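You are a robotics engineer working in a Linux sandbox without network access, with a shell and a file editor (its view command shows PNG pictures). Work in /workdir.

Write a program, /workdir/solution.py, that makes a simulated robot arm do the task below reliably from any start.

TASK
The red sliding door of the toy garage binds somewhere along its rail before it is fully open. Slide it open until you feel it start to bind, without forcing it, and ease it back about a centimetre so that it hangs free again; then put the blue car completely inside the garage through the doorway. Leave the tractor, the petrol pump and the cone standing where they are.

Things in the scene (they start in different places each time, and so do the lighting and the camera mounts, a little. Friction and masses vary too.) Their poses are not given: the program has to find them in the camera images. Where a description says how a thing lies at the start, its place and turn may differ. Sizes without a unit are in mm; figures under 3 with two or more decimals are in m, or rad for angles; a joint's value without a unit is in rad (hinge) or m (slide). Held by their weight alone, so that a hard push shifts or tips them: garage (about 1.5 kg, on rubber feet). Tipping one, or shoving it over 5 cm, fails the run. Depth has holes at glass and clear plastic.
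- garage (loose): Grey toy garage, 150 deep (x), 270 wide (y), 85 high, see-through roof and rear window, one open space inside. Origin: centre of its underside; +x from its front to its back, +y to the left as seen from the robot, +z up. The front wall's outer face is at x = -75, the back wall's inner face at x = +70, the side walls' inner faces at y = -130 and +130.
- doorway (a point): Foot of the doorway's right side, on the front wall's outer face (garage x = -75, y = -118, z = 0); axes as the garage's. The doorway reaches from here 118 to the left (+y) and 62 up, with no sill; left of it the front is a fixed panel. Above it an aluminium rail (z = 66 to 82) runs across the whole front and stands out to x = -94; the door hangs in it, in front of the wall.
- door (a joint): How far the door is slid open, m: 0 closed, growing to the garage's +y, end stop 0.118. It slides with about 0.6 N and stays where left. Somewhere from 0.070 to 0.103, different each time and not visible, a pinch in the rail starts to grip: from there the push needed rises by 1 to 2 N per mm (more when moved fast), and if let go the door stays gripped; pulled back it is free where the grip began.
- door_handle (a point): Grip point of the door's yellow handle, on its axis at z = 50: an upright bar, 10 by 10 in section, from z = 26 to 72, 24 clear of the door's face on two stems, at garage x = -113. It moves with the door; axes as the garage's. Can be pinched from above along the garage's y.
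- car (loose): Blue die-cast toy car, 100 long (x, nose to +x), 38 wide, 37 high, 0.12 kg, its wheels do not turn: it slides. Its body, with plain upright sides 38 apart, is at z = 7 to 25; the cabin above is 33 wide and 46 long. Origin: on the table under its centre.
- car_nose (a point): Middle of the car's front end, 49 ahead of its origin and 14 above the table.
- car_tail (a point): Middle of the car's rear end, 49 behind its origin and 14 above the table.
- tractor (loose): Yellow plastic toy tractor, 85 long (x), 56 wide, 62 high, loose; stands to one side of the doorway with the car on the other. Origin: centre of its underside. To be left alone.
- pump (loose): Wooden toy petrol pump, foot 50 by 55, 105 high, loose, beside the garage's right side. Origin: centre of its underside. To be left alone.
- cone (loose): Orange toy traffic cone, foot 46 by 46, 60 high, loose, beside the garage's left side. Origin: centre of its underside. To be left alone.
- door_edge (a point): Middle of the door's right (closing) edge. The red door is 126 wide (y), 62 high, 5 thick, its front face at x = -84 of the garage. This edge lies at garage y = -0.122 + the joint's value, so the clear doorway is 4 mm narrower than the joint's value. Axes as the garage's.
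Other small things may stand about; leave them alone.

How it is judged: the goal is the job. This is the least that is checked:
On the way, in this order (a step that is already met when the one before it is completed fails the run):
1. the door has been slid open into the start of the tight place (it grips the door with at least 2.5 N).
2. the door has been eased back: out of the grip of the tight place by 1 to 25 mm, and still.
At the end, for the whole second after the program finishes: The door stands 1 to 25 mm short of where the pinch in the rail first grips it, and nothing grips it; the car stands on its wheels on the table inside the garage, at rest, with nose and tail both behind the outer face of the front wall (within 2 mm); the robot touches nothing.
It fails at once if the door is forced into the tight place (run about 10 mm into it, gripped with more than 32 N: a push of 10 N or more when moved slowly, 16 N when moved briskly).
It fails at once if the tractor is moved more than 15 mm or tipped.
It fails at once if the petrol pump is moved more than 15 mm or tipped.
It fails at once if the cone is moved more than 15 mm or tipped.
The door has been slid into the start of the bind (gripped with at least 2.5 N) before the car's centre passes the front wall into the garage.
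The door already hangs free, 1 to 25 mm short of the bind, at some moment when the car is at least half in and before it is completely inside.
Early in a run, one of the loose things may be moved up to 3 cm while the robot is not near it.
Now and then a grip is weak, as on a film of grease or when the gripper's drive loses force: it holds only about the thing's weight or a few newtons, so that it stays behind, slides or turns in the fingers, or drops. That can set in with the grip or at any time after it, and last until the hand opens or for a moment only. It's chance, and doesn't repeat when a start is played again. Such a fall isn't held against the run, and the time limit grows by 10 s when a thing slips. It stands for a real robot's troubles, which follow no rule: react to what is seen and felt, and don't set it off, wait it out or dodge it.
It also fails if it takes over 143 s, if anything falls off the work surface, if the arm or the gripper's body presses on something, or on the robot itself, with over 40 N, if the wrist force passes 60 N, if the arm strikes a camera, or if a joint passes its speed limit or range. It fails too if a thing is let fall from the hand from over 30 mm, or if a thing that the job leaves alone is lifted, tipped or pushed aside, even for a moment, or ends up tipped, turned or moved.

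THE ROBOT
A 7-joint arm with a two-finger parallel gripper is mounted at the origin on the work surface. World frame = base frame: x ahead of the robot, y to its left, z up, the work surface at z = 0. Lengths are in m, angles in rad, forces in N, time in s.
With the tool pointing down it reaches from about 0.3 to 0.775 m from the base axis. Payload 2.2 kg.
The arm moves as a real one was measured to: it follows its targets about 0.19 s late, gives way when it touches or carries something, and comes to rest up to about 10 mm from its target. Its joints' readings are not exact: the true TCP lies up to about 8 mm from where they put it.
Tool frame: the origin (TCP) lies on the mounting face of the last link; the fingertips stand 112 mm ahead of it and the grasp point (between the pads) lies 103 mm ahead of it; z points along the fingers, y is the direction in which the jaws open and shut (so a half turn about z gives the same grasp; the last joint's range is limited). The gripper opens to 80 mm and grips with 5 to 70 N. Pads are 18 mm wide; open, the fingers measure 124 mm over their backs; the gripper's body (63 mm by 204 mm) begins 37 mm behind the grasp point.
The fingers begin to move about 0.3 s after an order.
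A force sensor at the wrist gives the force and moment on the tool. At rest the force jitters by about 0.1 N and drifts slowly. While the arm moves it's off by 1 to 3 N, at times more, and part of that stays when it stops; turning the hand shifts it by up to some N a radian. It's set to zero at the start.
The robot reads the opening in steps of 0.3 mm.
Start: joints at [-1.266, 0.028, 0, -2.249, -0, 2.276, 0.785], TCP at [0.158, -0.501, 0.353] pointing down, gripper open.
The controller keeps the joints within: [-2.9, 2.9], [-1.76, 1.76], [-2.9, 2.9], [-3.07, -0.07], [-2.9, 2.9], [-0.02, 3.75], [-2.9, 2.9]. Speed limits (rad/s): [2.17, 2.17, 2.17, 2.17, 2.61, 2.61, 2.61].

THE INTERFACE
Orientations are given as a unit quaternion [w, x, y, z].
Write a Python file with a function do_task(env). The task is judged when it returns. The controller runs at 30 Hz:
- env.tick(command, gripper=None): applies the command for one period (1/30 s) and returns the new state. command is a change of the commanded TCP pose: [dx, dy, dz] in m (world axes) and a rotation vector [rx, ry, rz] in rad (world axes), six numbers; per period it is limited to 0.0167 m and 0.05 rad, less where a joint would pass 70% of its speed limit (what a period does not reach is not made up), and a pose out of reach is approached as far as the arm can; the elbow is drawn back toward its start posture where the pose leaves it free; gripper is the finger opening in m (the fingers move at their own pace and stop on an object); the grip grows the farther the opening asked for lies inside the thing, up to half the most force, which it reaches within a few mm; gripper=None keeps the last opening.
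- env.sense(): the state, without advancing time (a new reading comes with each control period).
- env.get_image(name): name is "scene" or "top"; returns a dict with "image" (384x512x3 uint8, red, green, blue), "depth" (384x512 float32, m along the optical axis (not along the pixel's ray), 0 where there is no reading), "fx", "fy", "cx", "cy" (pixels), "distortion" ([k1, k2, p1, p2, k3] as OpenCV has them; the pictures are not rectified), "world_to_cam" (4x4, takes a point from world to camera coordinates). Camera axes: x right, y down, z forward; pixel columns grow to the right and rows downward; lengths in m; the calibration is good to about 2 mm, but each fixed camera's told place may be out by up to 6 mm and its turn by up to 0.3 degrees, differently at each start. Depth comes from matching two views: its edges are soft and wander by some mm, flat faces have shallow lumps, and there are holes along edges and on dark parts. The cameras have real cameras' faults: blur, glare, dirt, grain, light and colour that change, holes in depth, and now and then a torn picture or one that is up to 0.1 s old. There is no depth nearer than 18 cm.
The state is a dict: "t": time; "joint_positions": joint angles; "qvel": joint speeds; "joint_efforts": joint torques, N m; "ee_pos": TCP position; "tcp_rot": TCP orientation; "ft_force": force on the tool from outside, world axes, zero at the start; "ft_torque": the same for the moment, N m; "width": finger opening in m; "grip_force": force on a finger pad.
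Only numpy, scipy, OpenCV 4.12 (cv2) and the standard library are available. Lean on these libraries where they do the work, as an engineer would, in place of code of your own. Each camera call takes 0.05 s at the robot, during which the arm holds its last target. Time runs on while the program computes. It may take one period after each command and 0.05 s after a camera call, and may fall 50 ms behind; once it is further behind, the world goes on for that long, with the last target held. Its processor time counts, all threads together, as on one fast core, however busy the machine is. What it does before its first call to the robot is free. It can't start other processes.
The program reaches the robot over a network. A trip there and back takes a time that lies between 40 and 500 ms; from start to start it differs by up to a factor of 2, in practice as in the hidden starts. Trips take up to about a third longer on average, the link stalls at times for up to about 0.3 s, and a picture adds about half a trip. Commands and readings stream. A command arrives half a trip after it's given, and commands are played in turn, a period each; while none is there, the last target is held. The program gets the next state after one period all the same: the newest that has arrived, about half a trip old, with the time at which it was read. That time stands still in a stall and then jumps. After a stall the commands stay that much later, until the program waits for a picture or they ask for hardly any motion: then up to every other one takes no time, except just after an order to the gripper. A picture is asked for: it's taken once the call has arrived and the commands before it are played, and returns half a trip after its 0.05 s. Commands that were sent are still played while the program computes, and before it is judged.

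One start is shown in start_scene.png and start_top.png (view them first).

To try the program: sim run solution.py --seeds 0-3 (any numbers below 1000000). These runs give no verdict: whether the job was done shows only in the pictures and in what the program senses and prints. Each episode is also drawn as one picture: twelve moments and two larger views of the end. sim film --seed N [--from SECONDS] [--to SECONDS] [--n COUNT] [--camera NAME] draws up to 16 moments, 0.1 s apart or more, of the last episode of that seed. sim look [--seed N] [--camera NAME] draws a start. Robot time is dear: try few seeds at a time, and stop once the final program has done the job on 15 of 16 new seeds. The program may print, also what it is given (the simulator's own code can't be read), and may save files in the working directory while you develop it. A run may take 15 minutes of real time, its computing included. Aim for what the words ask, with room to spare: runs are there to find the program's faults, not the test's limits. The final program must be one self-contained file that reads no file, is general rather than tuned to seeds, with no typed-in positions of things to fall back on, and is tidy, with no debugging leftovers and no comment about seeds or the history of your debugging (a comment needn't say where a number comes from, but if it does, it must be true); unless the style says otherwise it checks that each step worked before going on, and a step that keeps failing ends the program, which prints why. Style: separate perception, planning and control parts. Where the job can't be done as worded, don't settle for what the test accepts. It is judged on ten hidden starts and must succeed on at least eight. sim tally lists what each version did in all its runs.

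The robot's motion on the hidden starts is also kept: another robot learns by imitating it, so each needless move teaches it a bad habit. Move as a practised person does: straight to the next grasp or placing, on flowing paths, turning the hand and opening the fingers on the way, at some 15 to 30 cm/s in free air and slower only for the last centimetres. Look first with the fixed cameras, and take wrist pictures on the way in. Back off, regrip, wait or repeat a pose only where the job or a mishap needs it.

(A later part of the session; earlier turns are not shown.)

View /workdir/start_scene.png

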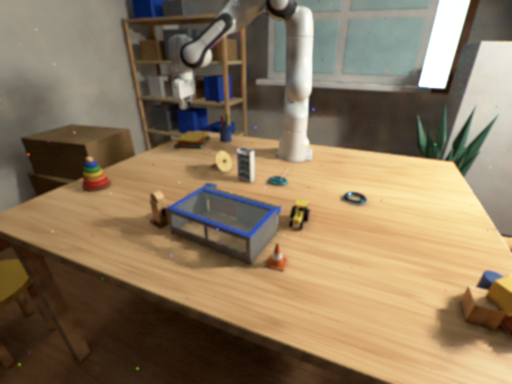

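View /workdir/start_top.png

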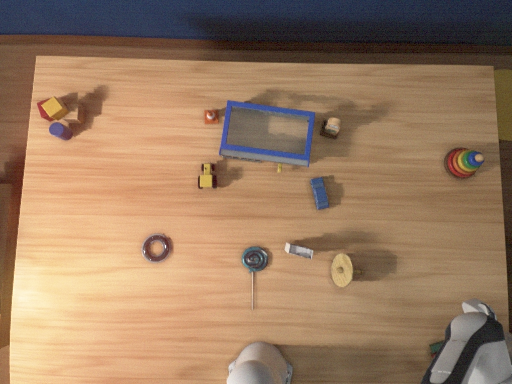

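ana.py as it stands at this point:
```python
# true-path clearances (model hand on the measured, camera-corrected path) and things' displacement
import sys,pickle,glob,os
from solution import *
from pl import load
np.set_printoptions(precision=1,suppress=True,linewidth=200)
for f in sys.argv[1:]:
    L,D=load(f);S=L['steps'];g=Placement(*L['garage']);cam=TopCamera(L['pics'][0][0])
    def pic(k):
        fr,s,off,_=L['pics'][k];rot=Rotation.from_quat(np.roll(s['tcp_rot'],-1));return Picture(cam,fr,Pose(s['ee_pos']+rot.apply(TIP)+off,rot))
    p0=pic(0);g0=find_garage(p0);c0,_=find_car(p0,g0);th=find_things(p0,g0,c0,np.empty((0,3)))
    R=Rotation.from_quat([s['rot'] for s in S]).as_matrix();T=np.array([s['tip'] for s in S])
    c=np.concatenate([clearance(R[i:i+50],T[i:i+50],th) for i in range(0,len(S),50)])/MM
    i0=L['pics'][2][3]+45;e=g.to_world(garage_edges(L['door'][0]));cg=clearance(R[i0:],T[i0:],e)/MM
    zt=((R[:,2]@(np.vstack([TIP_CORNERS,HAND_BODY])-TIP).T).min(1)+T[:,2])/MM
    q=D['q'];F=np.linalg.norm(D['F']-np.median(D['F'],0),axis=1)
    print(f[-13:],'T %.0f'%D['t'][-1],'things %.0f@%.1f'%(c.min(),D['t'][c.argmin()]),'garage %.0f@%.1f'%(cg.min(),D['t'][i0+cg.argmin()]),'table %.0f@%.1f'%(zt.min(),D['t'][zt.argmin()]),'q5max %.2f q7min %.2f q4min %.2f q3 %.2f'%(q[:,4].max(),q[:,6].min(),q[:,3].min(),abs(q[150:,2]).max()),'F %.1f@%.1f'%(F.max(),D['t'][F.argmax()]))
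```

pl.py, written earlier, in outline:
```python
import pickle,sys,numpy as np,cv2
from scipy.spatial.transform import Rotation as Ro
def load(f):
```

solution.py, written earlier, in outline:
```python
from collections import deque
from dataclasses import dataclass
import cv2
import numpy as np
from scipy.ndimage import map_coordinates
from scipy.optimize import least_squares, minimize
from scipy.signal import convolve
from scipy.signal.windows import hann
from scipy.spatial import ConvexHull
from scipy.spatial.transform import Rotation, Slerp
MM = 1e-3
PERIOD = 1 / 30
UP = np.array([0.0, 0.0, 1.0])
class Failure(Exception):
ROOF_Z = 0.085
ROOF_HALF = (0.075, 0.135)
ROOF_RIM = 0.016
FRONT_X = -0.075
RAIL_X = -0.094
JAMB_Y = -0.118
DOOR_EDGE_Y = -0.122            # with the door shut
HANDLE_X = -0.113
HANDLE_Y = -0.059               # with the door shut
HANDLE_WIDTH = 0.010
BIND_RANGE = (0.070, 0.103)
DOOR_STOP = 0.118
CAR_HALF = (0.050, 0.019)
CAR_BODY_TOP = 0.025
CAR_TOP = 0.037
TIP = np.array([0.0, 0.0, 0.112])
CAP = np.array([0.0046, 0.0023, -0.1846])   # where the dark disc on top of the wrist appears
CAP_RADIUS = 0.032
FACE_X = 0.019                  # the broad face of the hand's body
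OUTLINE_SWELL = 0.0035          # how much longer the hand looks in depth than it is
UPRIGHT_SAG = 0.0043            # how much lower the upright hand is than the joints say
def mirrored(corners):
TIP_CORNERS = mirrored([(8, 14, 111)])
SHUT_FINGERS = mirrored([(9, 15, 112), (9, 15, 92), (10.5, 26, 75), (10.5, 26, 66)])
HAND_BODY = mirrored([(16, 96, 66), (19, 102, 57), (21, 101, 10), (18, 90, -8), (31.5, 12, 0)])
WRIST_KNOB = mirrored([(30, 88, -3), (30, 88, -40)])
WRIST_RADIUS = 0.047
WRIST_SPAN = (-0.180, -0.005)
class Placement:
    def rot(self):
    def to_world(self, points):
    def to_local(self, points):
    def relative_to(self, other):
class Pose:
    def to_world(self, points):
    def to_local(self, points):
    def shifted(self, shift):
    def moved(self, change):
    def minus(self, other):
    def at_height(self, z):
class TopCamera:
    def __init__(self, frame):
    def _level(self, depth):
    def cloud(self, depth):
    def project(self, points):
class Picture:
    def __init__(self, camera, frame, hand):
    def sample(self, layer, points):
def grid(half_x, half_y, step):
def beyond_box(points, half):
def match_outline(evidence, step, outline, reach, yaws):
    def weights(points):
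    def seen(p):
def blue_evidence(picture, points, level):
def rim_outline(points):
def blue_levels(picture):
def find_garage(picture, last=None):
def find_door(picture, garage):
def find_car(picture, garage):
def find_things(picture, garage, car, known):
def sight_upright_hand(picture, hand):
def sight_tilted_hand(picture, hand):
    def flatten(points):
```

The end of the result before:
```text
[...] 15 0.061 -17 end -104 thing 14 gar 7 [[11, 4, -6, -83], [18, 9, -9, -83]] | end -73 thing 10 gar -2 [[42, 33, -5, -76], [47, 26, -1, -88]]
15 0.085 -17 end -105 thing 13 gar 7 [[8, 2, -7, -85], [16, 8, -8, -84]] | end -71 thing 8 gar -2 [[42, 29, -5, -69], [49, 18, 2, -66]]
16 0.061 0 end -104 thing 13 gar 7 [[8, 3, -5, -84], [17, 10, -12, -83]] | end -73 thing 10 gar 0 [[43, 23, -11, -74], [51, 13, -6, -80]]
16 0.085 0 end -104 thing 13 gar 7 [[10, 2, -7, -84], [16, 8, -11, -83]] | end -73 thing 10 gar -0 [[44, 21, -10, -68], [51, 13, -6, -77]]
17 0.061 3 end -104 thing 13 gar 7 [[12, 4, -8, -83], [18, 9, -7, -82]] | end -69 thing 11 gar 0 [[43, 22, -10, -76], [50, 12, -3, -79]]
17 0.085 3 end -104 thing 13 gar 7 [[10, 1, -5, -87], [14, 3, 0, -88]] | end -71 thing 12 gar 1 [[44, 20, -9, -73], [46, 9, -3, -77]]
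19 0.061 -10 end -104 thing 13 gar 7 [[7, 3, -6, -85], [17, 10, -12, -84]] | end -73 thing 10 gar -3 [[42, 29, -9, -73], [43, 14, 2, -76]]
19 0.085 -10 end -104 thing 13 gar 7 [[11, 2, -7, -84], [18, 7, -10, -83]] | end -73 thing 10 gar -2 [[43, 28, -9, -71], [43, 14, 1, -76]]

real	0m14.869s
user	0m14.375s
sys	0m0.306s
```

```bash
cd /workdir; cat > go.sh <<'E'
cat solution.py wrap.txt > dev.py; sim run dev.py --seeds $1 > out.txt; grep -v -e drawn -e printed out.txt | awk '/look gar/ && /bind None/ && !/^    t0/ {next} {print}' | cut -c1-150; python3 ana.py $(grep -o 'data/r_.*pkl' out.txt)
E
sh go.sh 26-33
```

```text
seed 26: ran (43.91 s, 0.69 s of it while the program computed)
  peaks (forces smoothed over 0.04 s; joint_speed as a share of its limit): {'wrist_N': 5.46, 'joint_speed': 0.47}
    t0.4 look gar [598.3  -6.8] 4.5 off [ 0.   0.  -4.3] car [-152.8 -197.5] -12.8 door 18.9 bind None q5 0.00
    t14.7 look gar [599.   -6.7] 4.4 off [-10.  -1.  -5.] car [-153.1 -198.1] -12.6 door 75.1 bind 87.7 q5 -0.03
       plan end -103 thing 36 gar 7 [[11, -2, 2], [14, -2, 4]] [-111.  -93.   14.]
    t33.0 look gar [598.3  -6.8] 4.5 off [-7.5  1.5 -0.8] car [-57.6 -91.8] -2.4 door 76.0 bind 87.7 q5 2.56
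       plan end -65 thing 13 gar 6 [[54, 8, 3], [56, 12, 3]] [-71. -81.  14.]
    t42.3 look gar [598.3  -6.7] 4.6 off [-7.5  1.5 -0.8] car [-10. -88.] 0.0 door 77.9 bind 87.7 q5 2.35
    Done: the door binds at 88 mm and stands at 78 mm; the car is 15 mm behind the front wall's face.
    /workdir/data/r_216013622.pkl
seed 27: ran (45.27 s, 0.64 s of it while the program computed)
  peaks (forces smoothed over 0.04 s; joint_speed as a share of its limit): {'wrist_N': 4.83, 'joint_speed': 0.45}
    t0.3 look gar [661.9  61.4] -3.9 off [ 0.   0.  -4.3] car [-168.7 -195.2] 17.5 door 21.3 bind None q5 -0.00
    t15.9 look gar [661.8  61.4] -4.0 off [-4.   5.  -6.4] car [-168.5 -195.2] 17.7 door 86.8 bind 98.0 q5 -0.02
       plan end -103 thing 100 gar 7 [[9, 0, 0], [10, 0, 0]] [-111.  -88.   11.]
    t33.6 look gar [661.9  61.4] -4.0 off [ 0.2  6.  -2.4] car [-56.2 -82.7] 1.6 door 86.9 bind 98.0 q5 2.51
       plan end -63 thing 40 gar 7 [[52, 10, 7], [54, 9, 8]] [-70. -72.  14.]
    t43.7 look gar [661.9  61.6] -4.0 off [ 0.2  6.  -2.4] car [-12. -80.] 0.0 door 87.9 bind 98.0 q5 2.72
    Done: the door binds at 98 mm and stands at 88 mm; the car is 13 mm behind the front wall's face.
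    /workdir/data/r_216015874.pkl
seed 28: ran (43.79 s, 0.53 s of it while the program computed)
  peaks (forces smoothed over 0.04 s; joint_speed as a share of its limit): {'wrist_N': 5.27, 'joint_speed': 0.49}
    t0.5 look gar [656.8   8. ] -10.5 off [ 0.   0.  -4.3] car [-147.5 -185.2] 11.4 door 1.3 bind None q5 -0.00
    t15.4 look gar [656.9   7.9] -10.7 off [-8.   6.  -5.6] car [-147.  -185.7] 11.6 door 72.1 bind 82.5 q5 -0.02
       plan end -103 thing 100 gar 7 [[10, -3, 2], [12, -2, 5]] [-111.  -94.   16.]
    t33.4 look gar [656.7   7.8] -10.6 off [-4.6  6.5 -6.7] car [-54.1 -85.4] 0.6 door 69.8 bind 82.5 q5 2.52
       plan end -65 thing 100 gar 6 [[50, 13, 5], [57, 15, 6]] [-72. -75.  15.]
    t42.2 look gar [656.7   8.1] -10.6 off [-4.6  6.5 -6.7] car [-12.  -83.2] -0.1 door 70.7 bind 82.5 q5 2.71
    Done: the door binds at 83 mm and stands at 71 mm; the car is 13 mm behind the front wall's face.
    /workdir/data/r_216013561.pkl
seed 29: ran (52.61 s, 0.84 s of it while the program computed)
  peaks (forces smoothed over 0.04 s; joint_speed as a share of its limit): {'wrist_N': 7.7, 'joint_speed': 0.43}
    t0.5 look gar [594.7 -53.8] -5.1 off [ 0.   0.  -4.3] car [-149.2  168.5] -10.9 door 5.2 bind None q5 -0.00
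    t14.6 look gar [595.3 -53.8] -5.2 off [-2.6  2.7 -4.7] car [-149.6  168.6] -11.7 door 61.4 bind 72.3 q5 -0.03
       plan end -104 thing 13 gar 7 [[12, 3, -6], [17, 10, -6]] [-113.  -83.   14.]
    t33.6 look gar [594.7 -53.6] -5.1 off [ 1.2  2.4 -1.9] car [-54.1 -80.1] 2.6 door 59.2 bind 72.3 q5 2.54
       plan end -72 thing 12 gar 0 [[47, 17, -7], [48, 15, -3]] [-80. -80.  12.]
    t42.1 look gar [594.8 -53.6] -5.2 off [ 1.2  2.4 -1.9] car [-29.6 -86.3] 8.0 door 60.3 bind 72.3 q5 2.52
       plan end -67 thing 11 gar -1 [[43, 20, -10], [50, 12, -3]] [-74. -84.  13.]
    t51.0 look gar [594.7 -53.6] -5.1 off [ 1.2  2.4 -1.9] car [-18.8 -87.4] 7.6 door 59.1 bind 72.3 q5 2.44
    Done: the door binds at 72 mm and stands at 59 mm; the car is 4 mm behind the front wall's face.
    /workdir/data/r_216023873.pkl
seed 30: ran (52.29 s, 0.67 s of it while the program computed)
  peaks (forces smoothed over 0.04 s; joint_speed as a share of its limit): {'wrist_N': 5.15, 'joint_speed': 0.55}
    t0.5 look gar [575.2  80.5] 2.2 off [ 0.   0.  -4.3] car [-164.   169.4] 3.6 door 20.2 bind None q5 -0.00
    t16.8 look gar [575.7  80.3] 2.2 off [-8.2 -1.3 -4.1] car [-164.4  169.8] 3.2 door 89.3 bind 100.2 q5 -0.03
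    The car stayed behind; gripping it again.
       plan end -103 thing 13 gar 7 [[9, -1, -7], [11, -1, -5]] [-111.  -92.   15.]
    t40.1 look gar [575.1  80.5] 2.2 off [-5.1 -0.7 -1.9] car [-51.7 -80.1] 2.4 door 89.4 bind 100.2 q5 2.55
       plan end -73 thing 11 gar 1 [[45, 18, -8], [43, 8, 0]] [-80. -73.  11.]
    t50.6 look gar [575.1  80.6] 2.2 off [-5.1 -0.7 -1.9] car [-20.4 -86.1] 3.0 door 88.3 bind 100.2 q5 2.70
    Done: the door binds at 100 mm and stands at 88 mm; the car is 4 mm behind the front wall's face.
    /workdir/data/r_216086076.pkl
seed 31: ran (50.03 s, 0.91 s of it while the program computed)
  peaks (forces smoothed over 0.04 s; joint_speed as a share of its limit): {'wrist_N': 11.1, 'joint_speed': 0.57}
    t0.3 look gar [699.2 -57.6] -0.8 off [ 0.   0.  -4.3] car [-155.2  179.3] -8.2 door 17.7 bind None q5 0.00
    t14.0 look gar [699.8 -57.5] -0.9 off [-2.9  0.7 -5.4] car [-156.1  178.9] -7.1 door 60.9 bind 71.6 q5 -0.02
       plan end -104 thing 13 gar 7 [[8, 4, -9], [18, 10, -8]] [-113.  -82.   14.]
    t32.5 look gar [699.2 -57.5] -0.8 off [-0.7  2.8 -6.2] car [-53.5 -80.8] 6.5 door 62.0 bind 71.6 q5 2.50
       plan end -71 thing 12 gar 1 [[49, 6, -10], [48, 13, 0]] [-78. -78.  14.]
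    t40.9 look gar [699.3 -57.4] -0.9 off [-0.7  2.8 -6.2] car [-27.4 -89.9] 11.1 door 61.9 bind 71.6 q5 2.68
       plan end -66 thing 11 gar -0 [[47, 23, -8], [50, 12, -2]] [-73. -84.  12.]
    t48.5 look gar [699.3 -57.5] -0.9 off [-0.7  2.8 -6.2] car [-18.8 -90. ] 8.5 door 63.4 bind 71.6 q5 2.13
    Done: the door binds at 72 mm and stands at 63 mm; the car is 4 mm behind the front wall's face.
    /workdir/data/r_216076554.pkl
seed 32: ran (47.48 s, 0.79 s of it while the program computed)
  peaks (forces smoothed over 0.04 s; joint_speed as a share of its limit): {'wrist_N': 5.55, 'joint_speed': 0.51}
    t0.3 look gar [685.5 -88. ] -4.1 off [ 0.   0.  -4.3] car [-161.7  165.1] -1.6 door 19.4 bind None q5 0.00
    t16.8 look gar [685.6 -88. ] -4.2 off [-5.7  8.6 -6.4] car [-162.   164.7] -1.9 door 91.2 bind 102.4 q5 -0.02
       plan end -104 thing 14 gar 7 [[10, 3, -7], [16, 8, -11]] [-113.  -82.   15.]
    t35.1 look gar [685.5 -88. ] -4.1 off [-0.1  9.1 -4.5] car [-55.9 -78.1] 2.9 door 90.9 bind 102.4 q5 2.48
       plan end -70 thing 11 gar -0 [[43, 23, -11], [48, 7, -6]] [-77. -72.  14.]
    t46.0 look gar [685.5 -88. ] -4.0 off [-0.1  9.1 -4.5] car [-20.1 -81.7] 3.5 door 89.2 bind 102.4 q5 2.20
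    Done: the door binds at 102 mm and stands at 89 mm; the car is 4 mm behind the front wall's face.
    /workdir/data/r_216075034.pkl
seed 33: ran (42.6 s, 0.72 s of it while the program computed)
  peaks (forces smoothed over 0.04 s; joint_speed as a share of its limit): {'wrist_N': 6.0, 'joint_speed': 0.54}
    t0.5 look gar [657.5 -54.8] -5.7 off [ 0.   0.  -4.3] car [-150.2 -190.2] 0.3 door 14.4 bind None q5 -0.00
    t14.8 look gar [657.7 -54. ] -6.1 off [-6.   4.  -5.8] car [-150. -193.] 1.4 door 70.2 bind 83.1 q5 -0.02
       plan end -103 thing 16 gar 7 [[12, -3, 2], [17, -1, 5]] [-111.  -94.   17.]
    t32.5 look gar [657.3 -54. ] -6.1 off [-6.1  6.1 -8.8] car [-55.9 -84.7] 1.9 door 67.6 bind 83.1 q5 2.50
       plan end -66 thing 13 gar 6 [[50, 19, 7], [56, 14, 6]] [-73. -77.  15.]
    t41.0 look gar [657.3 -54. ] -6.2 off [-6.1  6.1 -8.8] car [-13.6 -82.8] 7.5 door 65.2 bind 83.1 q5 2.12
    Done: the door binds at 83 mm and stands at 65 mm; the car is 9 mm behind the front wall's face.
    /workdir/data/r_216076734.pkl
8 run
216013622.pkl T 42 things 37@36.8 garage 6@39.8 table 5@37.0 q5max 2.56 q7min -2.14 q4min -2.75 q3 0.50 F 5.6@13.1
216015874.pkl T 43 things 41@14.8 garage 6@41.4 table 6@37.7 q5max 2.79 q7min -2.05 q4min -2.65 q3 0.43 F 4.9@7.1
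216013561.pkl T 41 things 55@14.1 garage 3@38.7 table 5@40.1 q5max 2.79 q7min -2.08 q4min -2.69 q3 0.58 F 5.5@7.6
216023873.pkl T 50 things 9@37.9 garage -0@48.6 table 4@49.0 q5max 2.63 q7min -2.32 q4min -2.84 q3 0.29 F 7.5@39.7
216086076.pkl T 50 things 11@46.6 garage -1@34.8 table 6@47.6 q5max 2.81 q7min -2.36 q4min -2.88 q3 0.61 F 5.2@8.5
216076554.pkl T 48 things 9@35.7 garage 1@38.8 table 6@46.5 q5max 2.78 q7min -2.24 q4min -2.47 q3 0.62 F 11.1@38.1
216075034.pkl T 45 things 11@24.7 garage -2@43.6 table 8@43.0 q5max 2.58 q7min -2.10 q4min -2.51 q3 0.48 F 5.4@14.2
216076734.pkl T 40 things 12@38.7 garage 1@27.8 table 5@39.0 q5max 2.50 q7min -2.08 q4min -2.64 q3 0.71 F 6.0@12.5
```

```bash
cd /workdir; cat > who.py <<'E'
import sys
from solution import *
from pl import load
np.set_printoptions(precision=1,suppress=True,linewidth=200)
L,D=load(sys.argv[1]);S=L['steps'];g=Placement(*L['garage']);E=garage_edges(L['door'][0]);e=g.to_world(E);a,b=map(float,sys.argv[2:4])
i0=np.where(D['t']>a)[0];F0=D['F'][i0[:5]].mean(0)
for i in np.where((D['t']>a)&(D['t']<b))[0][::4]:
    R=Rotation.from_quat(S[i]['rot']).as_matrix()[None];T=S[i]['tip'][None]
    c=np.array([clearance(R,T,p[None])[0] for p in e]);k=c.argmin()
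    print('%.2f'%D['t'][i],D['tg'][i],D['tip'][i],'F',D['F'][i]-F0,'gf %.1f'%D['gf'][i],'gap %.1f'%(c[k]/MM),E[k]/MM,D['re'][i])
E
python3 who.py data/r_216023873.pkl 38 40.6; echo; python3 who.py data/r_216076554.pkl 36.6 39.2; echo;  python3 who.py data/r_216086076.pkl 34 35.6
cat > th.py <<'E'
import sys,pickle
from solution import *
R=[]
for f in sys.argv[1:]:
    L=pickle.load(open(f,'rb'));g=Placement(*L['garage']);P=g.to_local(L['things'])/MM;im=np.full((560,700,3),255,'u1')
    for x,y,z in P[np.argsort(P[:,2])]: cv2.circle(im,(int(300-y),int(100-x)),2,cv2.applyColorMap(np.uint8([[min(z*2,255)]]),cv2.COLORMAP_TURBO)[0,0].tolist(),-1)
    cv2.rectangle(im,(165,25),(435,194),0);R.append(im)
cv2.imwrite('v.png',np.hstack(R))
E
python3 th.py data/r_216013622.pkl data/r_216076734.pkl data/r_216023873.pkl
```

View /workdir/v.png

```text
38.02 [-111.8  -69.8   16.4] [-124.4  -67.1   14.8] F [-0.1 -0.   0. ] gf 0.0 gap 25.8 [-84.  -62.9  24.5] [-0.3  0.9 -2. ]
38.16 [-108.1  -70.3   16.3] [-121.5  -67.1   16.2] F [0.2 0.4 0.2] gf 0.0 gap 22.7 [-84.  -62.9  24.5] [-0.6  0.6 -2.5]
38.28 [-104.4  -70.8   16.2] [-117.   -67.1   18.4] F [-0.3  0.5  0.3] gf 0.0 gap 20.5 [-84.  -62.9  24.5] [-1.   0.2 -2.8]
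38.42 [-100.8  -71.6   15.9] [-112.   -66.9   20.5] F [-0.1 -0.1  0.3] gf 0.0 gap 16.7 [ -94.  -137.    71.3] [-1.4 -0.2 -2.1]
38.56 [-97.3 -72.8  15.4] [-108.3  -66.7   21. ] F [-0.6 -0.1  0.5] gf 0.3 gap 12.9 [ -94.  -137.    71.3] [-1.6 -0.5 -0.9]
38.67 [-93.9 -74.2  14.8] [-105.6  -66.4   20.8] F [-1.1 -0.4  0.8] gf 0.8 gap 10.4 [ -94.  -137.    71.3] [-1.9 -0.7  0.6]
38.83 [-90.5 -75.5  14.2] [-101.9  -66.7   20.8] F [-0.8  0.5  1.1] gf 0.7 gap 7.0 [ -94.  -137.    71.3] [-2.1 -1.   2.1]
38.95 [-87.  -76.9  13.6] [-99.6 -68.   20.6] F [-2.1  1.3  3.3] gf 1.8 gap 5.8 [ -94.  -137.    71.3] [-2.3 -1.1  3.1]
39.08 [-83.7 -78.2  13. ] [-98.3 -69.4  20.5] F [-2.4  2.   4.2] gf 2.4 gap 6.1 [ -94.  -137.    71.3] [-2.2 -1.2  3.4]
39.23 [-81.2 -79.2  12.5] [-96.7 -70.6  20.6] F [-3.6  1.6  5. ] gf 2.6 gap 6.2 [ -94. -137.   66.] [-1.7 -1.2  3.1]
39.36 [-90.7 -73.9  17.5] [-94.2 -72.4  20.7] F [-3.5  1.2  4.7] gf 2.9 gap 5.0 [ -94. -137.   66.] [-0.  -0.3  0.3]
39.50 [-96.7 -70.6  20.6] [-91.1 -74.1  20.8] F [-3.8  1.7  5.6] gf 3.3 gap 3.3 [ -94. -137.   66.] [ 1.2  0.4 -1.6]
39.62 [-97.3 -70.7  20.1] [-88.3 -75.4  20.9] F [-4.   1.8  6.1] gf 3.5 gap 1.6 [ -94. -137.   66.] [ 1.8  0.5 -2.5]
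39.76 [-100.5  -70.8   18.6] [-85.9 -76.3  21. ] F [-3.   0.7  5.3] gf 3.1 gap 0.2 [ -94. -137.   66.] [ 2.7  0.4 -3.6]
39.89 [-106.2  -70.5   18. ] [-87.  -75.3  21.2] F [ 1.  -0.5  1.1] gf 0.1 gap 0.9 [ -94. -137.   66.] [ 2.6 -0.2 -2.6]
40.02 [-112.6  -69.7   18.9] [-90.5 -71.9  21.4] F [0.1 0.1 0.4] gf 0.0 gap 2.0 [ -94.  -137.    71.3] [ 2.1 -1.1 -0.2]
40.15 [-118.3  -68.9   21.9] [-91.3 -71.4  21.3] F [0.3 0.2 0.5] gf 0.0 gap 1.8 [ -94.  -137.    71.3] [ 2.1 -1.4  1.2]
40.29 [-121.1  -68.6   31.6] [-93.7 -71.   20.1] F [ 0.5 -0.1  0.4] gf 0.0 gap 3.1 [ -94.  -137.    71.3] [ 1.8 -1.4  2.2]
40.42 [-121.7  -68.5   46.6] [-99.3 -71.1  17.7] F [ 0.9 -0.2 -0. ] gf 0.0 gap 6.1 [ -94. -137.   66.] [ 1.5 -1.   2.5]
40.56 [-124.2  -68.5   61.9] [-108.   -72.7   15.7] F [-0.4  0.2 -0.5] gf 0.0 gap 14.0 [ -94. -137.   66.] [ 1.  -0.5  1.6]
40.58 [-130.4  -68.5   76.3] [-109.6  -72.8   15.6] F [-0.2 -0.1 -0.6] gf 0.0 gap 15.5 [ -94. -137.   66.] [ 0.9 -0.4  1.4]

36.62 [-96.6 -72.5  16.9] [-104.6  -68.5   19.2] F [-0.1  0.5 -0.1] gf 0.3 gap 13.4 [-84.  -58.6  24.5] [-2.  -0.9 -3.3]
36.75 [-93.4 -73.5  16.3] [-102.5  -68.9   19.2] F [ 0.5 -0.7 -0.4] gf 0.3 gap 11.7 [ -94.  -137.    71.3] [-2.7 -1.5 -1. ]
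36.88 [-90.1 -74.4  15.7] [-100.6  -69.7   19.2] F [-0.3  0.4  0.5] gf 0.5 gap 9.7 [ -94.  -137.    71.3] [-3.3 -1.9  1.1]
37.02 [-86.8 -75.3  15.1] [-99.2 -71.2  19.1] F [-0.8  0.6  1.7] gf 1.1 gap 9.3 [ -94. -137.   66.] [-3.6 -2.2  2.3]
37.15 [-83.6 -76.3  14.5] [-98.1 -72.7  19.2] F [-1.6  1.3  2.9] gf 1.7 gap 8.2 [ -94. -137.   66.] [-3.7 -2.2  2.7]
37.27 [-80.5 -77.2  14. ] [-96.3 -73.8  19.5] F [-2.2  0.7  2.8] gf 1.7 gap 7.0 [ -94. -137.   66.] [-3.8 -2.   2.7]
37.40 [-78.6 -77.7  13.7] [-93.6 -74.8  19.6] F [-2.2  0.3  3.4] gf 2.1 gap 6.2 [ -94. -137.   66.] [-3.5 -1.8  2.4]
37.55 [-78.2 -77.8  13.6] [-90.1 -75.7  19.9] F [-2.4  1.2  3.5] gf 2.4 gap 4.3 [-84.  -58.6  24.5] [-2.4 -1.3  1.5]
37.68 [-78.2 -77.8  13.6] [-86.9 -76.5  20.1] F [-2.3  1.   3.9] gf 2.7 gap 2.3 [-84.  -58.6  24.5] [-1.3 -0.9  0.6]
37.81 [-84.  -77.   18.4] [-84.5 -77.1  20.3] F [-4.1  1.5  5.6] gf 3.1 gap 1.9 [-84.  -58.6  30.2] [ 0.3 -0.  -0.3]
37.94 [-86.2 -76.7  20.2] [-84.2 -77.2  20.1] F [-5.2  1.5  8. ] gf 4.3 gap 2.0 [-84.  -58.6  30.2] [ 1.   0.4 -0.8]
38.08 [-87.1 -76.4  20.1] [-84.2 -77.2  20. ] F [-6.   1.9  9. ] gf 4.9 gap 2.0 [-84.  -58.6  30.2] [ 1.5  0.6 -1.1]
38.22 [-89.9 -75.3  20. ] [-84.4 -77.1  20.4] F [-1.3  0.2  3.1] gf 1.7 gap 2.0 [-84.  -58.6  30.2] [ 2.6  1.1 -2. ]
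38.34 [-93.9 -73.8  19.8] [-84.5 -77.2  21.2] F [-0.3 -0.2  0.2] gf 0.1 gap 1.8 [ -94. -137.   66.] [ 3.9  1.7 -3.4]
38.48 [-98.  -72.3  19.7] [-84.4 -77.3  21.3] F [-0.8 -0.4 -0.2] gf 0.1 gap 1.6 [ -94. -137.   66.] [ 5.5  2.3 -4.6]
38.61 [-101.8  -71.2   19.7] [-84.9 -77.2  21. ] F [-1.1 -1.4  0.2] gf 0.0 gap 1.3 [ -94. -137.   66.] [ 5.8  2.2 -3.4]
38.75 [-105.6  -70.4   19.8] [-86.8 -75.1  20.4] F [ 1.1 -0.4  0.4] gf 0.0 gap 0.8 [ -94. -137.   66.] [4.9 1.4 0.5]
38.88 [-109.2  -69.6   20. ] [-89.7 -72.8  20. ] F [ 1.4 -0.2  0.3] gf 0.0 gap 2.4 [ -94. -137.   66.] [3.8 0.4 4.6]
39.01 [-112.9  -68.8   20.2] [-93.7 -72.8  19.7] F [ 1.4 -0.   0.3] gf 0.0 gap 6.0 [ -94.  -137.    71.3] [ 3.1 -0.1  7.3]
39.15 [-116.1  -68.1   22.4] [-99.6 -74.4  18.9] F [ 0.7 -0.1 -0.4] gf 0.0 gap 10.2 [-84.  -58.6  24.5] [ 2.7 -0.4  7.9]

34.01 [-139.1  -91.9   15.9] [-177.4  -94.1   15.5] F [-0.6 -0.1  0.3] gf 0.3 gap 43.3 [-118.    24.3   49. ] [-0.4  1.1 -1.2]
34.13 [-131.8  -91.9   15.8] [-170.1  -93.9   15.8] F [0.  0.2 0.2] gf 0.3 gap 36.4 [-118.    24.3   49. ] [-2.3  1.7 -1.2]
34.27 [-124.5  -91.9   15.6] [-162.   -92.9   16.3] F [-0.3  0.2 -0.9] gf 0.3 gap 28.9 [-118.    24.3   49. ] [-3.9  2.1 -1.1]
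34.41 [-117.3  -92.    15.4] [-152.7  -91.3   17.4] F [-1.1 -0.3 -1.3] gf 0.3 gap 20.5 [-118.    24.3   49. ] [-5.2  2.  -1. ]
34.54 [-112.3  -92.    15.3] [-143.1  -86.8   18.5] F [ 0.1  0.  -0.5] gf 0.3 gap 12.1 [-118.    24.3   54.8] [-5.3  1.6 -0.7]
34.67 [-110.7  -92.    15.2] [-133.2  -85.    19.1] F [-0.  -0.3 -1. ] gf 0.3 gap 3.3 [-118.    24.3   60.5] [-4.5  1.1 -0.5]
34.81 [-110.7  -92.    15.2] [-125.7  -86.6   18.6] F [ 0.2  0.1 -0.2] gf 0.3 gap 0.2 [-118.    24.3   72. ] [-3.4  0.8 -0.4]
34.94 [-112.6  -92.    15.3] [-120.   -88.3   18. ] F [-0.7 -0.4  0.1] gf 0.3 gap 3.0 [-118.    24.3   72. ] [-2.2  0.5 -0.3]
35.08 [-119.3  -92.    17.6] [-114.3  -89.2   18. ] F [ 0.3 -0.1 -0.2] gf 0.3 gap 5.0 [-118.    24.3   72. ] [-1.1  0.2 -0.3]
35.19 [-124.8  -92.    27.1] [-111.5  -90.6   17.9] F [ 0.4 -0.3 -0.4] gf 0.3 gap 6.4 [-94.   12.1  66. ] [-0.5  0.  -0.4]
35.33 [-125.9  -92.    41.7] [-111.3  -92.3   17.3] F [ 0.2  0.  -0.4] gf 0.3 gap 5.9 [-94.   12.1  66. ] [-0.4 -0.2 -0.6]
35.47 [-127.   -91.6   54.7] [-111.5  -92.2   17. ] F [ 0.3 -0.4  0.2] gf 0.2 gap 6.0 [-94.   12.1  66. ] [-1.8 -1.4 -0.4]
```

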